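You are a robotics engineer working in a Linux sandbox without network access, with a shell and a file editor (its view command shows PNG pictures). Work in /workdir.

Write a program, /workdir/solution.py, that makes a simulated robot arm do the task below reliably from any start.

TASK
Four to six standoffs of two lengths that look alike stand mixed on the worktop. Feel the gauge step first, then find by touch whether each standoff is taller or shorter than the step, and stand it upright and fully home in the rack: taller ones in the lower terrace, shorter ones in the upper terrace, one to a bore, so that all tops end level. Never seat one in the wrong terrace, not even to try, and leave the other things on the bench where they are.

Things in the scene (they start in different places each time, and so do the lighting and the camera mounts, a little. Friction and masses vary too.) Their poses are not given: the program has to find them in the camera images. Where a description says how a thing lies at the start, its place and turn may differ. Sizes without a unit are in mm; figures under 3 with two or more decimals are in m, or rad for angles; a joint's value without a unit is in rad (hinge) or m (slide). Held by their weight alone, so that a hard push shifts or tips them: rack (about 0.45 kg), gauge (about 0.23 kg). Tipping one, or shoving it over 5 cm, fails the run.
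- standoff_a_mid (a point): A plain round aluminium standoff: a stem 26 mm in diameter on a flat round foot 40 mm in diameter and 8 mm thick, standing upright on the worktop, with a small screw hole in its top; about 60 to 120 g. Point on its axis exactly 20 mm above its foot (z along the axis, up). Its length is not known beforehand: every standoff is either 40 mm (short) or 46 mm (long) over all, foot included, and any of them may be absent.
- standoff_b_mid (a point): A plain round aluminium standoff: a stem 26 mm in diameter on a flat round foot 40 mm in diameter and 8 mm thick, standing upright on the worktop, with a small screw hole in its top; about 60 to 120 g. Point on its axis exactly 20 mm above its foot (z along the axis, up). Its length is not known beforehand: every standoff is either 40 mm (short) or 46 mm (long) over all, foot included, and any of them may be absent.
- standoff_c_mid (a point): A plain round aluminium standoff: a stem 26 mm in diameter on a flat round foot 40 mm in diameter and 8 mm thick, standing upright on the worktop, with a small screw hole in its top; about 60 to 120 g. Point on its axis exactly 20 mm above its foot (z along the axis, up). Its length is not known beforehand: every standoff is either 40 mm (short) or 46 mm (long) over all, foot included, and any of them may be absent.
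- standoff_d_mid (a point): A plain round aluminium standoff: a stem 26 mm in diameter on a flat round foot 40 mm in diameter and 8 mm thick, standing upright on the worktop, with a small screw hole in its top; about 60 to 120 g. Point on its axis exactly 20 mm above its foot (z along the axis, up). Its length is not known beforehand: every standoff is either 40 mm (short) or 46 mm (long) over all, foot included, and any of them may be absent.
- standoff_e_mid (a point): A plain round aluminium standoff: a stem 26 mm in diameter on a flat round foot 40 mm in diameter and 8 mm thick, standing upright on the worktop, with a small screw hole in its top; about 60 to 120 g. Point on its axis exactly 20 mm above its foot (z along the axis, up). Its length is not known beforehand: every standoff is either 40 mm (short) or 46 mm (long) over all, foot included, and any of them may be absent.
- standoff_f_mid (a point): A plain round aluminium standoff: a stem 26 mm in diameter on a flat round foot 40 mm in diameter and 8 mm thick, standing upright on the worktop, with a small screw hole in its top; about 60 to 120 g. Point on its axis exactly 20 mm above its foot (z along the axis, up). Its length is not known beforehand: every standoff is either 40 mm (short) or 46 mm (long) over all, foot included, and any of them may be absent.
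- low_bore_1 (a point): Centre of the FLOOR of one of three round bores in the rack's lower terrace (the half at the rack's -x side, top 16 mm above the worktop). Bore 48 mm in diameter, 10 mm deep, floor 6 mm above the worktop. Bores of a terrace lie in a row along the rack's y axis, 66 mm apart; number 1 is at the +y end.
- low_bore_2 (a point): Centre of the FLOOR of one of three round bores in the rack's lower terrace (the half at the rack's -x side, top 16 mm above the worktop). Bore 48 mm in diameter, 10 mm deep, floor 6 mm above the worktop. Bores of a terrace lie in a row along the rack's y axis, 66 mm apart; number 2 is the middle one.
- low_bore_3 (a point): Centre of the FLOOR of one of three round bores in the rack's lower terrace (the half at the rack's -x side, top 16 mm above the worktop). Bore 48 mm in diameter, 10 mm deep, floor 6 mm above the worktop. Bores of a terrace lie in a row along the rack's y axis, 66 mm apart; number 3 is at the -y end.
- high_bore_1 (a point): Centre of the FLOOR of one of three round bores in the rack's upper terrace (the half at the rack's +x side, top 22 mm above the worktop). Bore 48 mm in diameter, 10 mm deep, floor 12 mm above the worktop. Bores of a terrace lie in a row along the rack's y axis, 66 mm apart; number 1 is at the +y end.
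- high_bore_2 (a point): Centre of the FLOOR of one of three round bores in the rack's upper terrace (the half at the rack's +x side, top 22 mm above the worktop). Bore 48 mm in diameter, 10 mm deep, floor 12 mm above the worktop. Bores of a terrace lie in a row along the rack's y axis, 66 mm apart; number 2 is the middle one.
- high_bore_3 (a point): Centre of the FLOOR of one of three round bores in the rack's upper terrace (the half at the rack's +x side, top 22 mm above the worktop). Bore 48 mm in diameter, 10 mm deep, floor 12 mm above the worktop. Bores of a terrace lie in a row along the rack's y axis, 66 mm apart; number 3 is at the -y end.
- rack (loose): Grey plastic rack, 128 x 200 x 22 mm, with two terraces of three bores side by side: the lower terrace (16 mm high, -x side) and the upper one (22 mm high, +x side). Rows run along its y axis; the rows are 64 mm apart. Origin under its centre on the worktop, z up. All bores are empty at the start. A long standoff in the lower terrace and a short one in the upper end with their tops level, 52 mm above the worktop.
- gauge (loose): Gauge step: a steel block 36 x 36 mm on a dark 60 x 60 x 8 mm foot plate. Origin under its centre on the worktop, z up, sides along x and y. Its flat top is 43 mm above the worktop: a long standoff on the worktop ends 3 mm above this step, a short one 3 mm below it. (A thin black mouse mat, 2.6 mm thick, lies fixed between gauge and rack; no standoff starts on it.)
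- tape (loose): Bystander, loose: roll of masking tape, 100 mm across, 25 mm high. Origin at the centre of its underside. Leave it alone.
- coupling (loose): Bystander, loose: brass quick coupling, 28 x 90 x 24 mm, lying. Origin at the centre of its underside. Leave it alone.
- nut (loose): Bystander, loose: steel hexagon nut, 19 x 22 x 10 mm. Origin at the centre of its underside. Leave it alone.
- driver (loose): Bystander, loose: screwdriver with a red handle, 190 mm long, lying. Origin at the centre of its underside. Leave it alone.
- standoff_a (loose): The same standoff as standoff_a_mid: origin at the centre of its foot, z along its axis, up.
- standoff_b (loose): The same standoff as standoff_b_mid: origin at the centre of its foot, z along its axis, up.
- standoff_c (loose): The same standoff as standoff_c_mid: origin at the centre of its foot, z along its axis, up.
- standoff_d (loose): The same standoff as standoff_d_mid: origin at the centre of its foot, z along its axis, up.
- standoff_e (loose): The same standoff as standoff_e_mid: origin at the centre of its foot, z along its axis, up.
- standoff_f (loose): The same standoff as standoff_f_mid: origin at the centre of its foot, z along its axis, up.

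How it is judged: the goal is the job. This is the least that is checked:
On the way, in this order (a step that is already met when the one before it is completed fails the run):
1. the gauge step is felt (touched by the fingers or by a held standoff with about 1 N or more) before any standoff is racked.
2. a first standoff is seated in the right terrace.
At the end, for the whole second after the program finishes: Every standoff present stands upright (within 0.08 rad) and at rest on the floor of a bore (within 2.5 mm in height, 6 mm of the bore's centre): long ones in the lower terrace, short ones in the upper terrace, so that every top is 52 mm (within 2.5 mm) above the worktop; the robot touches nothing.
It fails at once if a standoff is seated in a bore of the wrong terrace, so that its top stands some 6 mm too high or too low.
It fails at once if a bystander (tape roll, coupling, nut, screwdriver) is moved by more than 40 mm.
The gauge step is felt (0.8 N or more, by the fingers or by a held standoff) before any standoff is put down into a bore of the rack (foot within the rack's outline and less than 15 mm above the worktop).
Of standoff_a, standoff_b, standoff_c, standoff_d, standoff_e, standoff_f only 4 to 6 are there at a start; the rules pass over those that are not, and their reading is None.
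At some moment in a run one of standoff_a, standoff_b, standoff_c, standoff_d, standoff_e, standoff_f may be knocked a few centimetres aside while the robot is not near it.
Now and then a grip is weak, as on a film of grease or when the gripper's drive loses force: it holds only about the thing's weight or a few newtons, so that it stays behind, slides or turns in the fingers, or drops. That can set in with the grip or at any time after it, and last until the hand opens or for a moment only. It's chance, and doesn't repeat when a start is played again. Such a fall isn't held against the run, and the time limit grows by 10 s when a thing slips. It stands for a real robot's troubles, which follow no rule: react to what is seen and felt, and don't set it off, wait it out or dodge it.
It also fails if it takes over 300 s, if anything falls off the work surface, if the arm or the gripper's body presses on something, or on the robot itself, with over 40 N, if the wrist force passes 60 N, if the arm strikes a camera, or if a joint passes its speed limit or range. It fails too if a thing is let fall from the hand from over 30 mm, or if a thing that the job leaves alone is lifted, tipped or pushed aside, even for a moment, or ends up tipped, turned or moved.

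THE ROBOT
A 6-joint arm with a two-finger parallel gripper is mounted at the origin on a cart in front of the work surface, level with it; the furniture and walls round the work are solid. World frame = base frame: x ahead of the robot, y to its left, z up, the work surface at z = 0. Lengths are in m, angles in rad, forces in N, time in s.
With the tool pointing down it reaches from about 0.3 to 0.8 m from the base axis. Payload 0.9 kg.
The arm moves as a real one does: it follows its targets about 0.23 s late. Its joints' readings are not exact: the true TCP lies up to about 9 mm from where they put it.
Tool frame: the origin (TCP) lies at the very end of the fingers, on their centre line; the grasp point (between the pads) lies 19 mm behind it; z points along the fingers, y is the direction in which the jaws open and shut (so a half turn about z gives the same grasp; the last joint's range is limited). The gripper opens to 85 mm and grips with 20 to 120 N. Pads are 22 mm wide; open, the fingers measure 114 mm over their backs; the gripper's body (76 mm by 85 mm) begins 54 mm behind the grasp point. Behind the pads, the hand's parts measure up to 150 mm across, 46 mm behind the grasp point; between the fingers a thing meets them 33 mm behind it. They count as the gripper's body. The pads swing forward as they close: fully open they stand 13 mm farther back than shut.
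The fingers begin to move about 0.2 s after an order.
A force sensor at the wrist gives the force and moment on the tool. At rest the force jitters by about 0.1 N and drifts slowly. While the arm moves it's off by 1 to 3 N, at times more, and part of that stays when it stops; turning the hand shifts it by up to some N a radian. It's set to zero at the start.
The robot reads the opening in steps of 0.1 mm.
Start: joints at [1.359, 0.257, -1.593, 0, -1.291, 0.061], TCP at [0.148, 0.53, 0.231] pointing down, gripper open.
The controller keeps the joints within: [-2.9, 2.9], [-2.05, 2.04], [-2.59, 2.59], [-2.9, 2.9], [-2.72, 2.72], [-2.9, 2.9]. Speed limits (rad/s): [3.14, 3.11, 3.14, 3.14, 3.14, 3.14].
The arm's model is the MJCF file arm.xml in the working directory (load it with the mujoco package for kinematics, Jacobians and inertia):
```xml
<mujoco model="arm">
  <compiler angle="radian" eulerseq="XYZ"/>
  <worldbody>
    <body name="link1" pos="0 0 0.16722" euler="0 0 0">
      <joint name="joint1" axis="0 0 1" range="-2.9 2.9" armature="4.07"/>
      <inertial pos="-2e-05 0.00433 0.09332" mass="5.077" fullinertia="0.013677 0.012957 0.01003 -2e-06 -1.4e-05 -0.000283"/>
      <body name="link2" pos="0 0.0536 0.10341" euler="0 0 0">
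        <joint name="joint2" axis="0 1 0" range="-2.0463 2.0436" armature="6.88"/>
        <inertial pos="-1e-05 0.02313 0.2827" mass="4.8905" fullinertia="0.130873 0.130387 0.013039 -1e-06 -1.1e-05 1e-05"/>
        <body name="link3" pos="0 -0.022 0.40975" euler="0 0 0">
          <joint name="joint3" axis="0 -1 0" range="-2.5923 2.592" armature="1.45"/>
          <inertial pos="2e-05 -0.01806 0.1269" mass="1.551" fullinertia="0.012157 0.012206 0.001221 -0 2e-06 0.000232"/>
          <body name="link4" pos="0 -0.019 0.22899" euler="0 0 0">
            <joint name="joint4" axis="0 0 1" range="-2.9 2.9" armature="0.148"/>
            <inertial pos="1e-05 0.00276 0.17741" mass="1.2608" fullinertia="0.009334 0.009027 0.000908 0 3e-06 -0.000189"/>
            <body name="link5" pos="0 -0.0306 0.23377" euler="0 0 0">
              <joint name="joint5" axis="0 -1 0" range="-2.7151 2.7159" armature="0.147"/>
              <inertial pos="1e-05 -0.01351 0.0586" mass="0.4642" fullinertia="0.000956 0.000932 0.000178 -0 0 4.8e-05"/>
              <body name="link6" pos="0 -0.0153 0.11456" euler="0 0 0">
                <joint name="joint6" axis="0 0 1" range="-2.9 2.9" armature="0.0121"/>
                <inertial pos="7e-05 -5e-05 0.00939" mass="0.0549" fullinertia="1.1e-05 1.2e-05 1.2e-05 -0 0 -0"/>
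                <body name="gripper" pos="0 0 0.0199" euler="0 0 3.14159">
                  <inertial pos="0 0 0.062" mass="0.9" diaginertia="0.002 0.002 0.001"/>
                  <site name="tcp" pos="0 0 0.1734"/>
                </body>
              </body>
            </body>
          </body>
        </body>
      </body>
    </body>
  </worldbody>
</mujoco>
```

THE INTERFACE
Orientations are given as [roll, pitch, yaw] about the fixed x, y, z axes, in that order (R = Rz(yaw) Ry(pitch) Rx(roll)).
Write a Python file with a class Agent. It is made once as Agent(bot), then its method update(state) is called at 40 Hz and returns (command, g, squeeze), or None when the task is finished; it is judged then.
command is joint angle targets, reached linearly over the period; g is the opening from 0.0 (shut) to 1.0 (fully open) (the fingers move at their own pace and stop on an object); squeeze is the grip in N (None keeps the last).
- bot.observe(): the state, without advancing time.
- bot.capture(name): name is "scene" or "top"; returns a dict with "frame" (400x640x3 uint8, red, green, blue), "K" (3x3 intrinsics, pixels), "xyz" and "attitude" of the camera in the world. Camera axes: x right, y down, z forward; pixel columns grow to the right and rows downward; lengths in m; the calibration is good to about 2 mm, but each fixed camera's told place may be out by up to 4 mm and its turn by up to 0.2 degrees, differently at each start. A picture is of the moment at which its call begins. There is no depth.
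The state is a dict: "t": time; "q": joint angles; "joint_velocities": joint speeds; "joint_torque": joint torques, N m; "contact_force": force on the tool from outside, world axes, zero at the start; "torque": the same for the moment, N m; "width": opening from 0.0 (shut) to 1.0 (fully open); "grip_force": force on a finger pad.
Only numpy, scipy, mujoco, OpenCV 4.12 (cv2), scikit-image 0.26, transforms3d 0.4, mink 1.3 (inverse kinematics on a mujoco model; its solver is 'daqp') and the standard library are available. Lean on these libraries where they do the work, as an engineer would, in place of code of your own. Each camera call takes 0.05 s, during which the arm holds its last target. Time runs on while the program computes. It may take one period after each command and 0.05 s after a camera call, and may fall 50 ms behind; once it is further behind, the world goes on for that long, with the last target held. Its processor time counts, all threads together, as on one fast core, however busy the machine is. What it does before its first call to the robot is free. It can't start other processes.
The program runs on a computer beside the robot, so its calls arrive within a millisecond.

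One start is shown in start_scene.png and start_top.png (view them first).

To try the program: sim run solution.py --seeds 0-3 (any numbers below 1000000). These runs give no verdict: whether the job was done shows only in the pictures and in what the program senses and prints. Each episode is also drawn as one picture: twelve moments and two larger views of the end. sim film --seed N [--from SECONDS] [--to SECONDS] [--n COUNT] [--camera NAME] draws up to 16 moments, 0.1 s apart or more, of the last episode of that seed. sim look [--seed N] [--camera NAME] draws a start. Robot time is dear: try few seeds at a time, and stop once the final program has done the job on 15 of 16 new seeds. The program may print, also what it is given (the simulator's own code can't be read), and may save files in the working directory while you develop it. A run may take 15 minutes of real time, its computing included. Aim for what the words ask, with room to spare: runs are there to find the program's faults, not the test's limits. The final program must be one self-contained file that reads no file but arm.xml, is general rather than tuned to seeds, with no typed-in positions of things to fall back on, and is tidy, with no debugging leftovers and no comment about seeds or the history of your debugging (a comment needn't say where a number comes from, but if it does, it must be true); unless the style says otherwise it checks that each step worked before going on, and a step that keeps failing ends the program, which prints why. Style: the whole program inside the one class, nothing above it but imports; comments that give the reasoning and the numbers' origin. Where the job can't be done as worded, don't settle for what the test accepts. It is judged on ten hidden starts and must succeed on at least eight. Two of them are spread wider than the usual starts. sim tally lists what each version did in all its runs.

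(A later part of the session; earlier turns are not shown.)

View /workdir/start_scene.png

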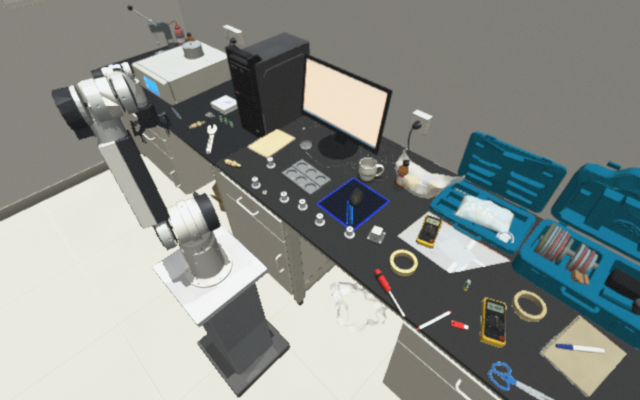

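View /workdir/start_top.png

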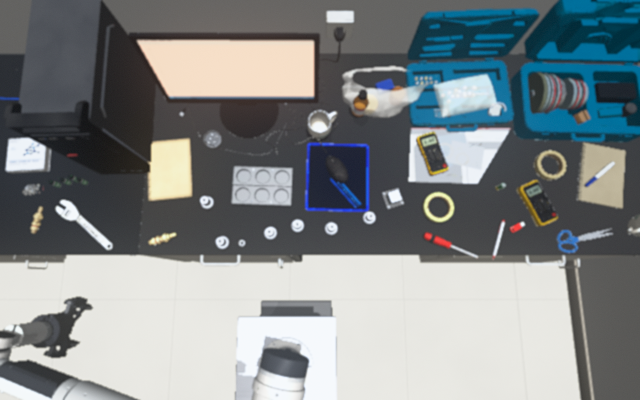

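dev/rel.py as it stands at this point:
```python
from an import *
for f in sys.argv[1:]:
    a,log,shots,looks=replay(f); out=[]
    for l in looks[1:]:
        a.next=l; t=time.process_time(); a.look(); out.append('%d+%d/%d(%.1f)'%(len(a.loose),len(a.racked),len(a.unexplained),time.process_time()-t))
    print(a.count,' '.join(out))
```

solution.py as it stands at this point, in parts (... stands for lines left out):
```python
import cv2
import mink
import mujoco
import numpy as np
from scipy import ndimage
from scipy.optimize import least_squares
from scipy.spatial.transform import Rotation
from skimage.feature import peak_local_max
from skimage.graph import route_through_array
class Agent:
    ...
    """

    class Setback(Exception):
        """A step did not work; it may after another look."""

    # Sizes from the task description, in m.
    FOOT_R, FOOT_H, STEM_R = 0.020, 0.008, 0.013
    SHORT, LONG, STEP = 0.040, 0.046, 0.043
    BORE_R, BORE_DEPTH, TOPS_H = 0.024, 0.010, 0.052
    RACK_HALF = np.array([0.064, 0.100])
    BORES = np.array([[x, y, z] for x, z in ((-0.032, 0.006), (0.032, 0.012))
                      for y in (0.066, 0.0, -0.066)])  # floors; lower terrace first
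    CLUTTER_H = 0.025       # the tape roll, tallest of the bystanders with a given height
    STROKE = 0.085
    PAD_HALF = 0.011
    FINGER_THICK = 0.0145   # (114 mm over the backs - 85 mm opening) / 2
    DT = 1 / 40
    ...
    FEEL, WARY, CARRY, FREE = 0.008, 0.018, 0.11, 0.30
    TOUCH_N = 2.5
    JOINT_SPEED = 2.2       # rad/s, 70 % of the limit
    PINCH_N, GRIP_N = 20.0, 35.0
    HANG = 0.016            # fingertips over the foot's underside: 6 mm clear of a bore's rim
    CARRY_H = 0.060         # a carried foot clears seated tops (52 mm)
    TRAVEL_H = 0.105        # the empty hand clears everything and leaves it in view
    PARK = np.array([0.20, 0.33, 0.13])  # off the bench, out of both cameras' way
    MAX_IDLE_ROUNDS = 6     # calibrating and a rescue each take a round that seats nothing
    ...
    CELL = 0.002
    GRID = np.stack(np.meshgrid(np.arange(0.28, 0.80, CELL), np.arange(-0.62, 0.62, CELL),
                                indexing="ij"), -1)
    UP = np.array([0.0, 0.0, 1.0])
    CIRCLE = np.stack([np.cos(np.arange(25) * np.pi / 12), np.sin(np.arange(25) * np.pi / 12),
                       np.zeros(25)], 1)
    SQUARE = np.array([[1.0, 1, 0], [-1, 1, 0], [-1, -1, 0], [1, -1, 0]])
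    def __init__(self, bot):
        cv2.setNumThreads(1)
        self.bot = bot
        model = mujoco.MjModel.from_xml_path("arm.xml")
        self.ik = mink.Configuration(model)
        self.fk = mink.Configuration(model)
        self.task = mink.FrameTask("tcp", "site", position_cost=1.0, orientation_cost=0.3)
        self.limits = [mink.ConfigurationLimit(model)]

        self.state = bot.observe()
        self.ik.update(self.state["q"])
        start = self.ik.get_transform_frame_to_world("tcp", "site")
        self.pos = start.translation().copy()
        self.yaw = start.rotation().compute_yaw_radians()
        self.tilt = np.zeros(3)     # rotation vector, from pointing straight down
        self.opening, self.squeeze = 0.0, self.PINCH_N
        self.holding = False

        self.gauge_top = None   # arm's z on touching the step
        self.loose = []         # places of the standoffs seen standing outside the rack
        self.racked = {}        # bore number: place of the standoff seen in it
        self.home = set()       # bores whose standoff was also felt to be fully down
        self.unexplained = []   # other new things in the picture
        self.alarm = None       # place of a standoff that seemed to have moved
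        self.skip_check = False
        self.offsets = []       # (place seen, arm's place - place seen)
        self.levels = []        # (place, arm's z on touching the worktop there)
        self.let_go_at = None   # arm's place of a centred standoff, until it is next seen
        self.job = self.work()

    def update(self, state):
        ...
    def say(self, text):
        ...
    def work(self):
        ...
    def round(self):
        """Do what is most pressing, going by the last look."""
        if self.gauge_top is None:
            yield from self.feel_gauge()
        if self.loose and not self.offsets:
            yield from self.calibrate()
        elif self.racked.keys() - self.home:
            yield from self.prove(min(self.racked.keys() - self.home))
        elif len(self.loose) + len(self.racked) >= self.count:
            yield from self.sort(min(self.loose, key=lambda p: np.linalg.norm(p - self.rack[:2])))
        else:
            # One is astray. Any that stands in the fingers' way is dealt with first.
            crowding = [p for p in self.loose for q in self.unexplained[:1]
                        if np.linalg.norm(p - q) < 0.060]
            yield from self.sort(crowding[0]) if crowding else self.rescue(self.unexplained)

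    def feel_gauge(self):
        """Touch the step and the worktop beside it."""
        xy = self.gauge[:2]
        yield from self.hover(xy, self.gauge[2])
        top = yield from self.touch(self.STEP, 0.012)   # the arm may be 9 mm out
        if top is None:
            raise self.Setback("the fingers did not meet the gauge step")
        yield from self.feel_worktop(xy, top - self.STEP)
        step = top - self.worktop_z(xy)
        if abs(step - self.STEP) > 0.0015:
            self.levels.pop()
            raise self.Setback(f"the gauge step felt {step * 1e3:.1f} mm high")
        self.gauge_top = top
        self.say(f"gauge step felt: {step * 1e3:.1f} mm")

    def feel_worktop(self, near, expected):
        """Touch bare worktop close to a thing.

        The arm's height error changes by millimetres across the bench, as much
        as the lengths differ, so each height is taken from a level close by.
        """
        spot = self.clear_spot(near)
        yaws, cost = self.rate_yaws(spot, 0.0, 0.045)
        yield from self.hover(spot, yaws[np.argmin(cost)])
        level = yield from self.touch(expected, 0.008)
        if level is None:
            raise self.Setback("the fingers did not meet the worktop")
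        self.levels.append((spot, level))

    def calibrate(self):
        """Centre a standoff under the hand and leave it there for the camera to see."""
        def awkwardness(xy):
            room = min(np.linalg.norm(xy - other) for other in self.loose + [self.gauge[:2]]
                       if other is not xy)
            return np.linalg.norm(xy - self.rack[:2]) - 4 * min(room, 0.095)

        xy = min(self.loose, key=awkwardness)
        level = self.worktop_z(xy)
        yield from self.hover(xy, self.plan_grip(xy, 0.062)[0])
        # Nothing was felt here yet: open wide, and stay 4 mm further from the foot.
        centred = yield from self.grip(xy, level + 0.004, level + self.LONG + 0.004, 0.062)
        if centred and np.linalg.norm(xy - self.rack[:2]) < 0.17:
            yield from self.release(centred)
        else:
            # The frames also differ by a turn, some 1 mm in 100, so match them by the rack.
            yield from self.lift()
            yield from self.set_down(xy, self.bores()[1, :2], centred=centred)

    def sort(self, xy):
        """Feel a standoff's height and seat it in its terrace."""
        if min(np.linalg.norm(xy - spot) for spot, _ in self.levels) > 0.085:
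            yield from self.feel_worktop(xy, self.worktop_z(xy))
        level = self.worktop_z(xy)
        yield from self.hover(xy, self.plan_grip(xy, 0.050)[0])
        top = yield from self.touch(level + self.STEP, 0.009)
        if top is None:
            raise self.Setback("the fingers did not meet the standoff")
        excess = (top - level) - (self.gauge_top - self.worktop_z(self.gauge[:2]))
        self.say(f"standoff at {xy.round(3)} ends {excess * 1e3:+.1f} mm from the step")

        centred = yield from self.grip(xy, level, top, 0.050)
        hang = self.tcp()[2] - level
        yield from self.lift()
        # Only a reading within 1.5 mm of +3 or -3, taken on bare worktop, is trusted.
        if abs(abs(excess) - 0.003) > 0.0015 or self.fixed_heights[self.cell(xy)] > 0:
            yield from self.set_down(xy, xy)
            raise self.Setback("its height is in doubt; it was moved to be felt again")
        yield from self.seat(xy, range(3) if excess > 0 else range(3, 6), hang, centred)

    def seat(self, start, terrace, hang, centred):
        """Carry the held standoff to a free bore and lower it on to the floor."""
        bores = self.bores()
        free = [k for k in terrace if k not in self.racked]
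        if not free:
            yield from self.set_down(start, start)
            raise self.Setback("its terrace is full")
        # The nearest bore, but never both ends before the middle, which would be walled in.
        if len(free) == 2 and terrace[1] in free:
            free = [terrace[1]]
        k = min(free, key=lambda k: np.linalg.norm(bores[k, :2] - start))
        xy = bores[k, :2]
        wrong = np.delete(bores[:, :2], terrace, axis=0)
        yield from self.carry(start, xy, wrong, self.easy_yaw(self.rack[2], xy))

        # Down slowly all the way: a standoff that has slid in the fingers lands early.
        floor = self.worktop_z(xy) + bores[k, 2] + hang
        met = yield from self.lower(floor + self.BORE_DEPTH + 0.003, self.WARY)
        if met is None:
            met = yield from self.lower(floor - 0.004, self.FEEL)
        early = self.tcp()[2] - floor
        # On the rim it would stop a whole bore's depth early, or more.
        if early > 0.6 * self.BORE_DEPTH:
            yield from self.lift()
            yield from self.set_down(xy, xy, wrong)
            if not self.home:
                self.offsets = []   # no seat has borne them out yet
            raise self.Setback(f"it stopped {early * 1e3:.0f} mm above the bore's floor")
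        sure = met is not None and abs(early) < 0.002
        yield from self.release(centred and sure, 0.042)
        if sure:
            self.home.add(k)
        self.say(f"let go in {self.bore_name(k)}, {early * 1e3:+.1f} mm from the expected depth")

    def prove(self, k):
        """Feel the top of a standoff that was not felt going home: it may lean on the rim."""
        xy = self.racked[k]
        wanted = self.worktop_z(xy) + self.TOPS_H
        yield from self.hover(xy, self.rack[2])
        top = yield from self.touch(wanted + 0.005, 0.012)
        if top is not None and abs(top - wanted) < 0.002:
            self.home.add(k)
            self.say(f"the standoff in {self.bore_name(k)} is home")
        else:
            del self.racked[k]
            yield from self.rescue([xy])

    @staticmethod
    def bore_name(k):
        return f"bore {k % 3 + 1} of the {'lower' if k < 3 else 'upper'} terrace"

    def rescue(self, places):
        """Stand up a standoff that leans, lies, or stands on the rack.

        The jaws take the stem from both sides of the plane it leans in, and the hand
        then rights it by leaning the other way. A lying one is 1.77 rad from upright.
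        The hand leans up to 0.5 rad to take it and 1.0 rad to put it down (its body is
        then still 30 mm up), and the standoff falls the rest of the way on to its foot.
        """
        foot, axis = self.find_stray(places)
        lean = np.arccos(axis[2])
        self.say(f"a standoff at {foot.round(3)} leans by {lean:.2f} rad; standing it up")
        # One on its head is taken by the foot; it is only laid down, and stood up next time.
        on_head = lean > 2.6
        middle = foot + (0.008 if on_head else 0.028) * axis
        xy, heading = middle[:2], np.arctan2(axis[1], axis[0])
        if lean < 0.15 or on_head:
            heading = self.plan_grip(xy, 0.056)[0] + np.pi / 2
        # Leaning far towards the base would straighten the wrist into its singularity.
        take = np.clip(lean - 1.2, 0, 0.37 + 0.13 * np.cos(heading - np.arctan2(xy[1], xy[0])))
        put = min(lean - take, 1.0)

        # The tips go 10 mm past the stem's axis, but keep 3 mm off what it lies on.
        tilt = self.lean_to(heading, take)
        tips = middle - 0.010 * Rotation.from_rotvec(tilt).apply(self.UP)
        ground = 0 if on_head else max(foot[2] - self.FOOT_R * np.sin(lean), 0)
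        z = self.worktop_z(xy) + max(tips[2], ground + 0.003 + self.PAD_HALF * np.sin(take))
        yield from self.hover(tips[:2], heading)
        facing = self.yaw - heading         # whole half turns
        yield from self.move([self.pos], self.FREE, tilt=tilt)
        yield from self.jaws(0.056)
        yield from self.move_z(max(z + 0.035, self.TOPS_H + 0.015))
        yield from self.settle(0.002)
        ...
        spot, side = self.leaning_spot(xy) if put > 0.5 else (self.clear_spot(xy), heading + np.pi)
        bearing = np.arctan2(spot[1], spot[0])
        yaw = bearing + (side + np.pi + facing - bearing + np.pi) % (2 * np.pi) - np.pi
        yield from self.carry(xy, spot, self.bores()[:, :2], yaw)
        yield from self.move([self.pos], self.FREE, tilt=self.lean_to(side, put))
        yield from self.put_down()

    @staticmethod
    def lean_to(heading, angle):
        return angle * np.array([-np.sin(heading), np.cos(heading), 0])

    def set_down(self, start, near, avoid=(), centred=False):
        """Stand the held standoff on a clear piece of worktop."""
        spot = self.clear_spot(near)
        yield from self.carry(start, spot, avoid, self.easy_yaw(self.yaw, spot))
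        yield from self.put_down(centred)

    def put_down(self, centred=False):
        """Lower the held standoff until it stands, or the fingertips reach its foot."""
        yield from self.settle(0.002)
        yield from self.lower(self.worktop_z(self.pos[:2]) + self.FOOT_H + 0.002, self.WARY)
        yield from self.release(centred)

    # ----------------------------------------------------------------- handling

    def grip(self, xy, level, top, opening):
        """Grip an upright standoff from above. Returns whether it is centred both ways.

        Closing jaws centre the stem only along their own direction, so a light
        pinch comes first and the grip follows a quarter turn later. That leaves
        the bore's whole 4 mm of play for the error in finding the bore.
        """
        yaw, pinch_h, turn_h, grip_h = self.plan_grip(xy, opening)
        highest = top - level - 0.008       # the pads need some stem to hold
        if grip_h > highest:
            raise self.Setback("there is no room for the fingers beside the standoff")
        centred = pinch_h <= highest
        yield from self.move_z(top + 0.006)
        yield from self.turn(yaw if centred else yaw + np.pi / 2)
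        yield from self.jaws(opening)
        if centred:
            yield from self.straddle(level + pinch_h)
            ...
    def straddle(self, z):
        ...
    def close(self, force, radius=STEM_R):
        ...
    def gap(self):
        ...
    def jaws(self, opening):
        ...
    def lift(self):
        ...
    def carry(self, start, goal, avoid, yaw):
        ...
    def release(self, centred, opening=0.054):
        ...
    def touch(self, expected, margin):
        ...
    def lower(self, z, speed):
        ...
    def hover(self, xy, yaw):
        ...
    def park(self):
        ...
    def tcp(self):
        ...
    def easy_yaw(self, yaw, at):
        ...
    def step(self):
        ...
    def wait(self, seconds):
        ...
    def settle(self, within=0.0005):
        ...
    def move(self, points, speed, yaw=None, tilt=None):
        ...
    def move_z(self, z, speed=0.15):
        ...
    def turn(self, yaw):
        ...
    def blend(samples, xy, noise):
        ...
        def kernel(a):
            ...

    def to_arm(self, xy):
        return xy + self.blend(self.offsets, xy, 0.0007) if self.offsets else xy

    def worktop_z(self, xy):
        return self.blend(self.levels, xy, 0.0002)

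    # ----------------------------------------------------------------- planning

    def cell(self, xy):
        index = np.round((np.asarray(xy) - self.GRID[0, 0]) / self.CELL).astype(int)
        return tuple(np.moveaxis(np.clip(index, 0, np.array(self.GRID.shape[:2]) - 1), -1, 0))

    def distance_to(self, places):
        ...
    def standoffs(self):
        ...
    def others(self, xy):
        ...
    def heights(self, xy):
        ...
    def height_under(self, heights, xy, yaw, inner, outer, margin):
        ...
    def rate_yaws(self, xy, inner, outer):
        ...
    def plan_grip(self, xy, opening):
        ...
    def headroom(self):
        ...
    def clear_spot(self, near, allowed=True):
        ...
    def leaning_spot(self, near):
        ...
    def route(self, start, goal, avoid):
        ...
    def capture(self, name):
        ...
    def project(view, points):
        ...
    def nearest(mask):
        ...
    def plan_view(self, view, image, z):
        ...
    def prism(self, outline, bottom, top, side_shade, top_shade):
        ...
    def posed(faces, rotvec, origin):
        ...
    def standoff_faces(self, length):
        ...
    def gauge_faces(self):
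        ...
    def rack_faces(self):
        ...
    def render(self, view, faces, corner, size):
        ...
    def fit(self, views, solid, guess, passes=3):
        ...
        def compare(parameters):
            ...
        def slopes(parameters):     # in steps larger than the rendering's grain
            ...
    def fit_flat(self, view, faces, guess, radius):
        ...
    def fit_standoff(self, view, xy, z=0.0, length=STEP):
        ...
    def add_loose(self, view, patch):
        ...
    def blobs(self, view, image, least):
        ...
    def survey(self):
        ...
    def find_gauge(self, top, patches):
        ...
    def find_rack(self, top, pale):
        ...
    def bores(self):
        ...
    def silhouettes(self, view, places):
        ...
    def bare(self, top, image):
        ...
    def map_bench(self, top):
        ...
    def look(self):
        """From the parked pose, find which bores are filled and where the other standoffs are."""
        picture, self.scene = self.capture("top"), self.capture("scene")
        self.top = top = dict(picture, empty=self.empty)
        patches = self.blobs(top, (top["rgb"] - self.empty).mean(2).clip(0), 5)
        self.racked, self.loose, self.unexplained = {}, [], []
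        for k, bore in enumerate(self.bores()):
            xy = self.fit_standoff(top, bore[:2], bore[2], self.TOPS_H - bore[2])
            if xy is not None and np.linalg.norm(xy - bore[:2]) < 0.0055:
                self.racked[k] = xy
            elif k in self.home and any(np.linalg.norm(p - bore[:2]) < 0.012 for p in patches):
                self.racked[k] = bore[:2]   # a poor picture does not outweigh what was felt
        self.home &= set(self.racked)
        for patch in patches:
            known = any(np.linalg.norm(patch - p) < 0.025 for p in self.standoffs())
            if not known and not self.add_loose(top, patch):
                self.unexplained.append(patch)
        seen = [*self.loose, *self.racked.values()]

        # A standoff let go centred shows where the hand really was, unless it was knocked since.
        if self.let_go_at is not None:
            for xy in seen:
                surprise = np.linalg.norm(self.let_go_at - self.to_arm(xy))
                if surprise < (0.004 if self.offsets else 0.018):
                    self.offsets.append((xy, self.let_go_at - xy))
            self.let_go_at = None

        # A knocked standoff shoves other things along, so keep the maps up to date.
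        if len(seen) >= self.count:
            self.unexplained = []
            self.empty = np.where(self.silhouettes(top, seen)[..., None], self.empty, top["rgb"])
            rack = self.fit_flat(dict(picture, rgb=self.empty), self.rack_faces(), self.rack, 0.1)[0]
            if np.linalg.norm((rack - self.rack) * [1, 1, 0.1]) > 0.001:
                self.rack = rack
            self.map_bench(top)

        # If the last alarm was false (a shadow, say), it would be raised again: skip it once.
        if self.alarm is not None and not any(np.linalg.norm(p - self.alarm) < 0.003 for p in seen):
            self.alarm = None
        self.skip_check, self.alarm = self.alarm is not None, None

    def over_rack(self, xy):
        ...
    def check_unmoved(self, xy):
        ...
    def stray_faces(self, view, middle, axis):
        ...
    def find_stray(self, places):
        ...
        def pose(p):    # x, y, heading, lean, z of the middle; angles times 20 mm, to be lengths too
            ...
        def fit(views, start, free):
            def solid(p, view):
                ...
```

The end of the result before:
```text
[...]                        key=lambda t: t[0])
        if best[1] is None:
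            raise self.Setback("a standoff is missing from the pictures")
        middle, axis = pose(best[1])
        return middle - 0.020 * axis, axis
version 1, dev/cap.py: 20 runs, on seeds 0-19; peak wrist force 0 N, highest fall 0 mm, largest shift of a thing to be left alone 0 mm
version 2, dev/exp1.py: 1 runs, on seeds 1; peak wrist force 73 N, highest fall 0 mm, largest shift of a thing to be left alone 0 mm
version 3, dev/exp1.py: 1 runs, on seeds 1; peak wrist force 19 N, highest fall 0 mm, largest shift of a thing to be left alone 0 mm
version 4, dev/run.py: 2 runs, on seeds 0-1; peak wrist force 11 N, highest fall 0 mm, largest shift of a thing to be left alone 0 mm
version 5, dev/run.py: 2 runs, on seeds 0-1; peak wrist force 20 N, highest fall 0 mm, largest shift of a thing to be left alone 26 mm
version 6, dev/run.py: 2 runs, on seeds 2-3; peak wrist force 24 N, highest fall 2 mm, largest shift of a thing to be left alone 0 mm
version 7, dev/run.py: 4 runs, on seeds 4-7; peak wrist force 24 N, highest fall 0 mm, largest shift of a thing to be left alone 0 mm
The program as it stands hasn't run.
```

```bash
cd /workdir; python3 - <<'E'
s=open('solution.py').read()
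def rep(a,b):
    global s
    assert s.count(a)>=1,a
    s=s.replace(a,b)
def between(a,b,new):
    global s
    i=s.index(a); j=s.index(b,i) if b else len(s); s=s[:i]+new+s[j:]
between("    @staticmethod\n    def blend","    # ----------------------------------------------------------------- planning",'''    @staticmethod
    def regress(parts, samples, xy, noise):
        """The likeliest error at xy, given samples of it (ridge regression).

        parts(x, y, reach) lists the ways the error can arise, each at its likely size.
        """
        def columns(place):
            return np.array(parts(*place, np.hypot(*place))).T

        a = np.vstack([columns(place) for place, _ in samples])
        b = np.hstack([value for _, value in samples])
        return columns(xy) @ np.linalg.solve(a.T @ a + noise ** 2 * np.eye(a.shape[1]), a.T @ b)

    def to_arm(self, xy):
        """Joint readings that put the TCP 9 mm out at 0.6 m are off by the order of 0.01 rad."""
        def parts(x, y, reach):
            u, v = 0.003 * (x - self.rack[0]), 0.003 * (y - self.rack[1])
            return [(0.004, 0), (0, 0.004),                     # the camera's place
                    (u, 0), (v, 0), (0, u), (0, v),             # its turn and height
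                    (-0.01 * y, 0.01 * x),                      # the first joint
                    (0.004 * x / reach, 0.004 * y / reach)]     # the others

        return xy + self.regress(parts, self.offsets, xy, 0.0006) if self.offsets else xy

    def worktop_z(self, xy):
        """Joint errors make a height error that goes with the reach; a slight slope is allowed."""
        return self.regress(lambda x, y, reach: [0.005, 0.01 * reach, 0.001 * x, 0.001 * y],
                            self.levels, xy, 0.0001)

''')
rep('''        if min(np.linalg.norm(xy - spot) for spot, _ in self.levels) > 0.085:
''','''        if not any(np.linalg.norm(xy - spot) < 0.20 and abs(np.hypot(*xy) - np.hypot(*spot)) < 0.05
                   for spot, _ in self.levels):
''')
rep('''        The arm's height error changes by millimetres across the bench, as much
        as the lengths differ, so each height is taken from a level close by.
''','''        The arm's height error changes by millimetres across the bench, and step and
        standoff differ by only three. So both are measured from the worktop near them.
''')
rep('''            yield from self.set_down(xy, xy)
            raise self.Setback("its height is in doubt''','''            yield from self.set_down(xy, xy)
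            del self.levels[1:]     # only the one by the gauge was checked against a known height
            raise self.Setback("its height is in doubt''')
rep('''        sure = met is not None and abs(early) < 0.002
        yield from self.release(centred and sure, 0.042)
        if sure:
            self.home.add(k)
''','''        yield from self.release(centred and early < 0.0025, 0.042)
        if met is not None and abs(early) < 0.0025:     # a weak grip slides before the floor is felt
            self.home.add(k)
''')
rep("abs(top - wanted) < 0.002:","abs(top - wanted) < 0.0025:")
rep('''            yield from self.sort(min(self.loose, key=lambda p: np.linalg.norm(p - self.rack[:2])))
''','''            yield from self.sort(self.choose(self.loose, self.from_rack))
''')
rep("yield from self.sort(crowding[0]) if crowding else self.rescue(self.unexplained)","if crowding:\n                yield from self.sort(self.choose(crowding, self.from_rack))\n            else:\n                yield from self.rescue(self.unexplained)")
rep('''    def feel_gauge(self):''','''    def choose(self, places, cost):
        """The cheapest of the standoffs tried least often, lest a hemmed-in one block the rest."""
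        xy = min(places, key=lambda p: (sum(np.linalg.norm(p - q) < 0.002 for q in self.tried),
                                        cost(p)))
        self.tried.append(xy)
        return xy

    def from_rack(self, xy):
        return np.linalg.norm(xy - self.rack[:2])

    def feel_gauge(self):''')
rep("return np.linalg.norm(xy - self.rack[:2]) - 4 * min(room, 0.095)","return self.from_rack(xy) - 4 * min(room, 0.095)")
rep("xy = min(self.loose, key=awkwardness)","xy = self.choose(self.loose, awkwardness)")
rep("if centred and np.linalg.norm(xy - self.rack[:2]) < 0.17:","if centred and self.from_rack(xy) < 0.17:")
rep("        self.alarm = None       #","        self.tried = []         # places at which a standoff was gone for\n        self.alarm = None       #")
rep("not self.add_loose(top, patch):\n                self.unexplained","not self.add_loose(picture, patch):\n                self.unexplained")
rep("SHORT, LONG, STEP = 0.040, 0.046, 0.043","LONG, STEP = 0.046, 0.043")
open('solution.py','w').write(s)
E
OMP_NUM_THREADS=1 python3 dev/rel.py data/run_17992236* data/run_17992241* data/run_17992249*
```

View /workdir/pics/part_0_1.png

```text
6 6+0/0(0.4) 5+1/0(0.4) 4+2/0(0.4) 3+3/0(0.3) 2+4/0(0.3) 1+5/0(0.3) 0+6/0(0.2)
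4 4+0/0(0.4) 3+1/0(0.5) 2+2/0(0.5) 1+3/0(0.3) 0+4/0(0.3)
6 6+0/0(0.5) 5+0/1(0.5) 5+0/1(0.6) 5+0/1(0.6) 4+1/1(0.5) 4+1/1(0.6) 4+1/1(0.5) 3+1/2(0.7) 3+1/2(0.6) 3+1/2(0.6) 2+1/3(0.7) 2+1/3(0.7) 2+1/3(0.7) 1+0/4(0.8) 1+0/4(0.8) 1+0/4(0.9)
5 5+0/0(0.5) 4+0/1(0.6) 5+0/0(0.4) 4+0/1(0.4) 5+0/0(0.4) 4+0/1(0.4) 5+0/0(0.4) 4+1/0(0.4) 4+1/0(0.3) 3+1/1(0.4) 4+1/0(0.4)
4 4+0/0(0.4) 3+1/0(0.4) 4+0/0(0.4) 3+1/0(0.4) 2+2/0(0.4) 2+2/0(0.4) 1+3/0(0.3) 0+4/0(0.3)
6 6+0/0(0.5) 5+1/0(0.4) 4+2/0(0.4) 3+3/0(0.4) 3+3/0(0.4) 2+4/0(0.3) 1+5/0(0.4) 0+6/0(0.2)
5 5+0/0(0.4) 4+1/0(0.4) 3+2/0(0.4) 2+3/0(0.3) 1+4/0(0.3) 0+5/0(0.2)
6 6+0/0(0.6) 5+1/0(0.6) 5+1/0(0.4) 4+2/0(0.4) 3+3/0(0.3) 2+4/0(0.3) 1+5/0(0.3) 0+6/0(0.3)
```

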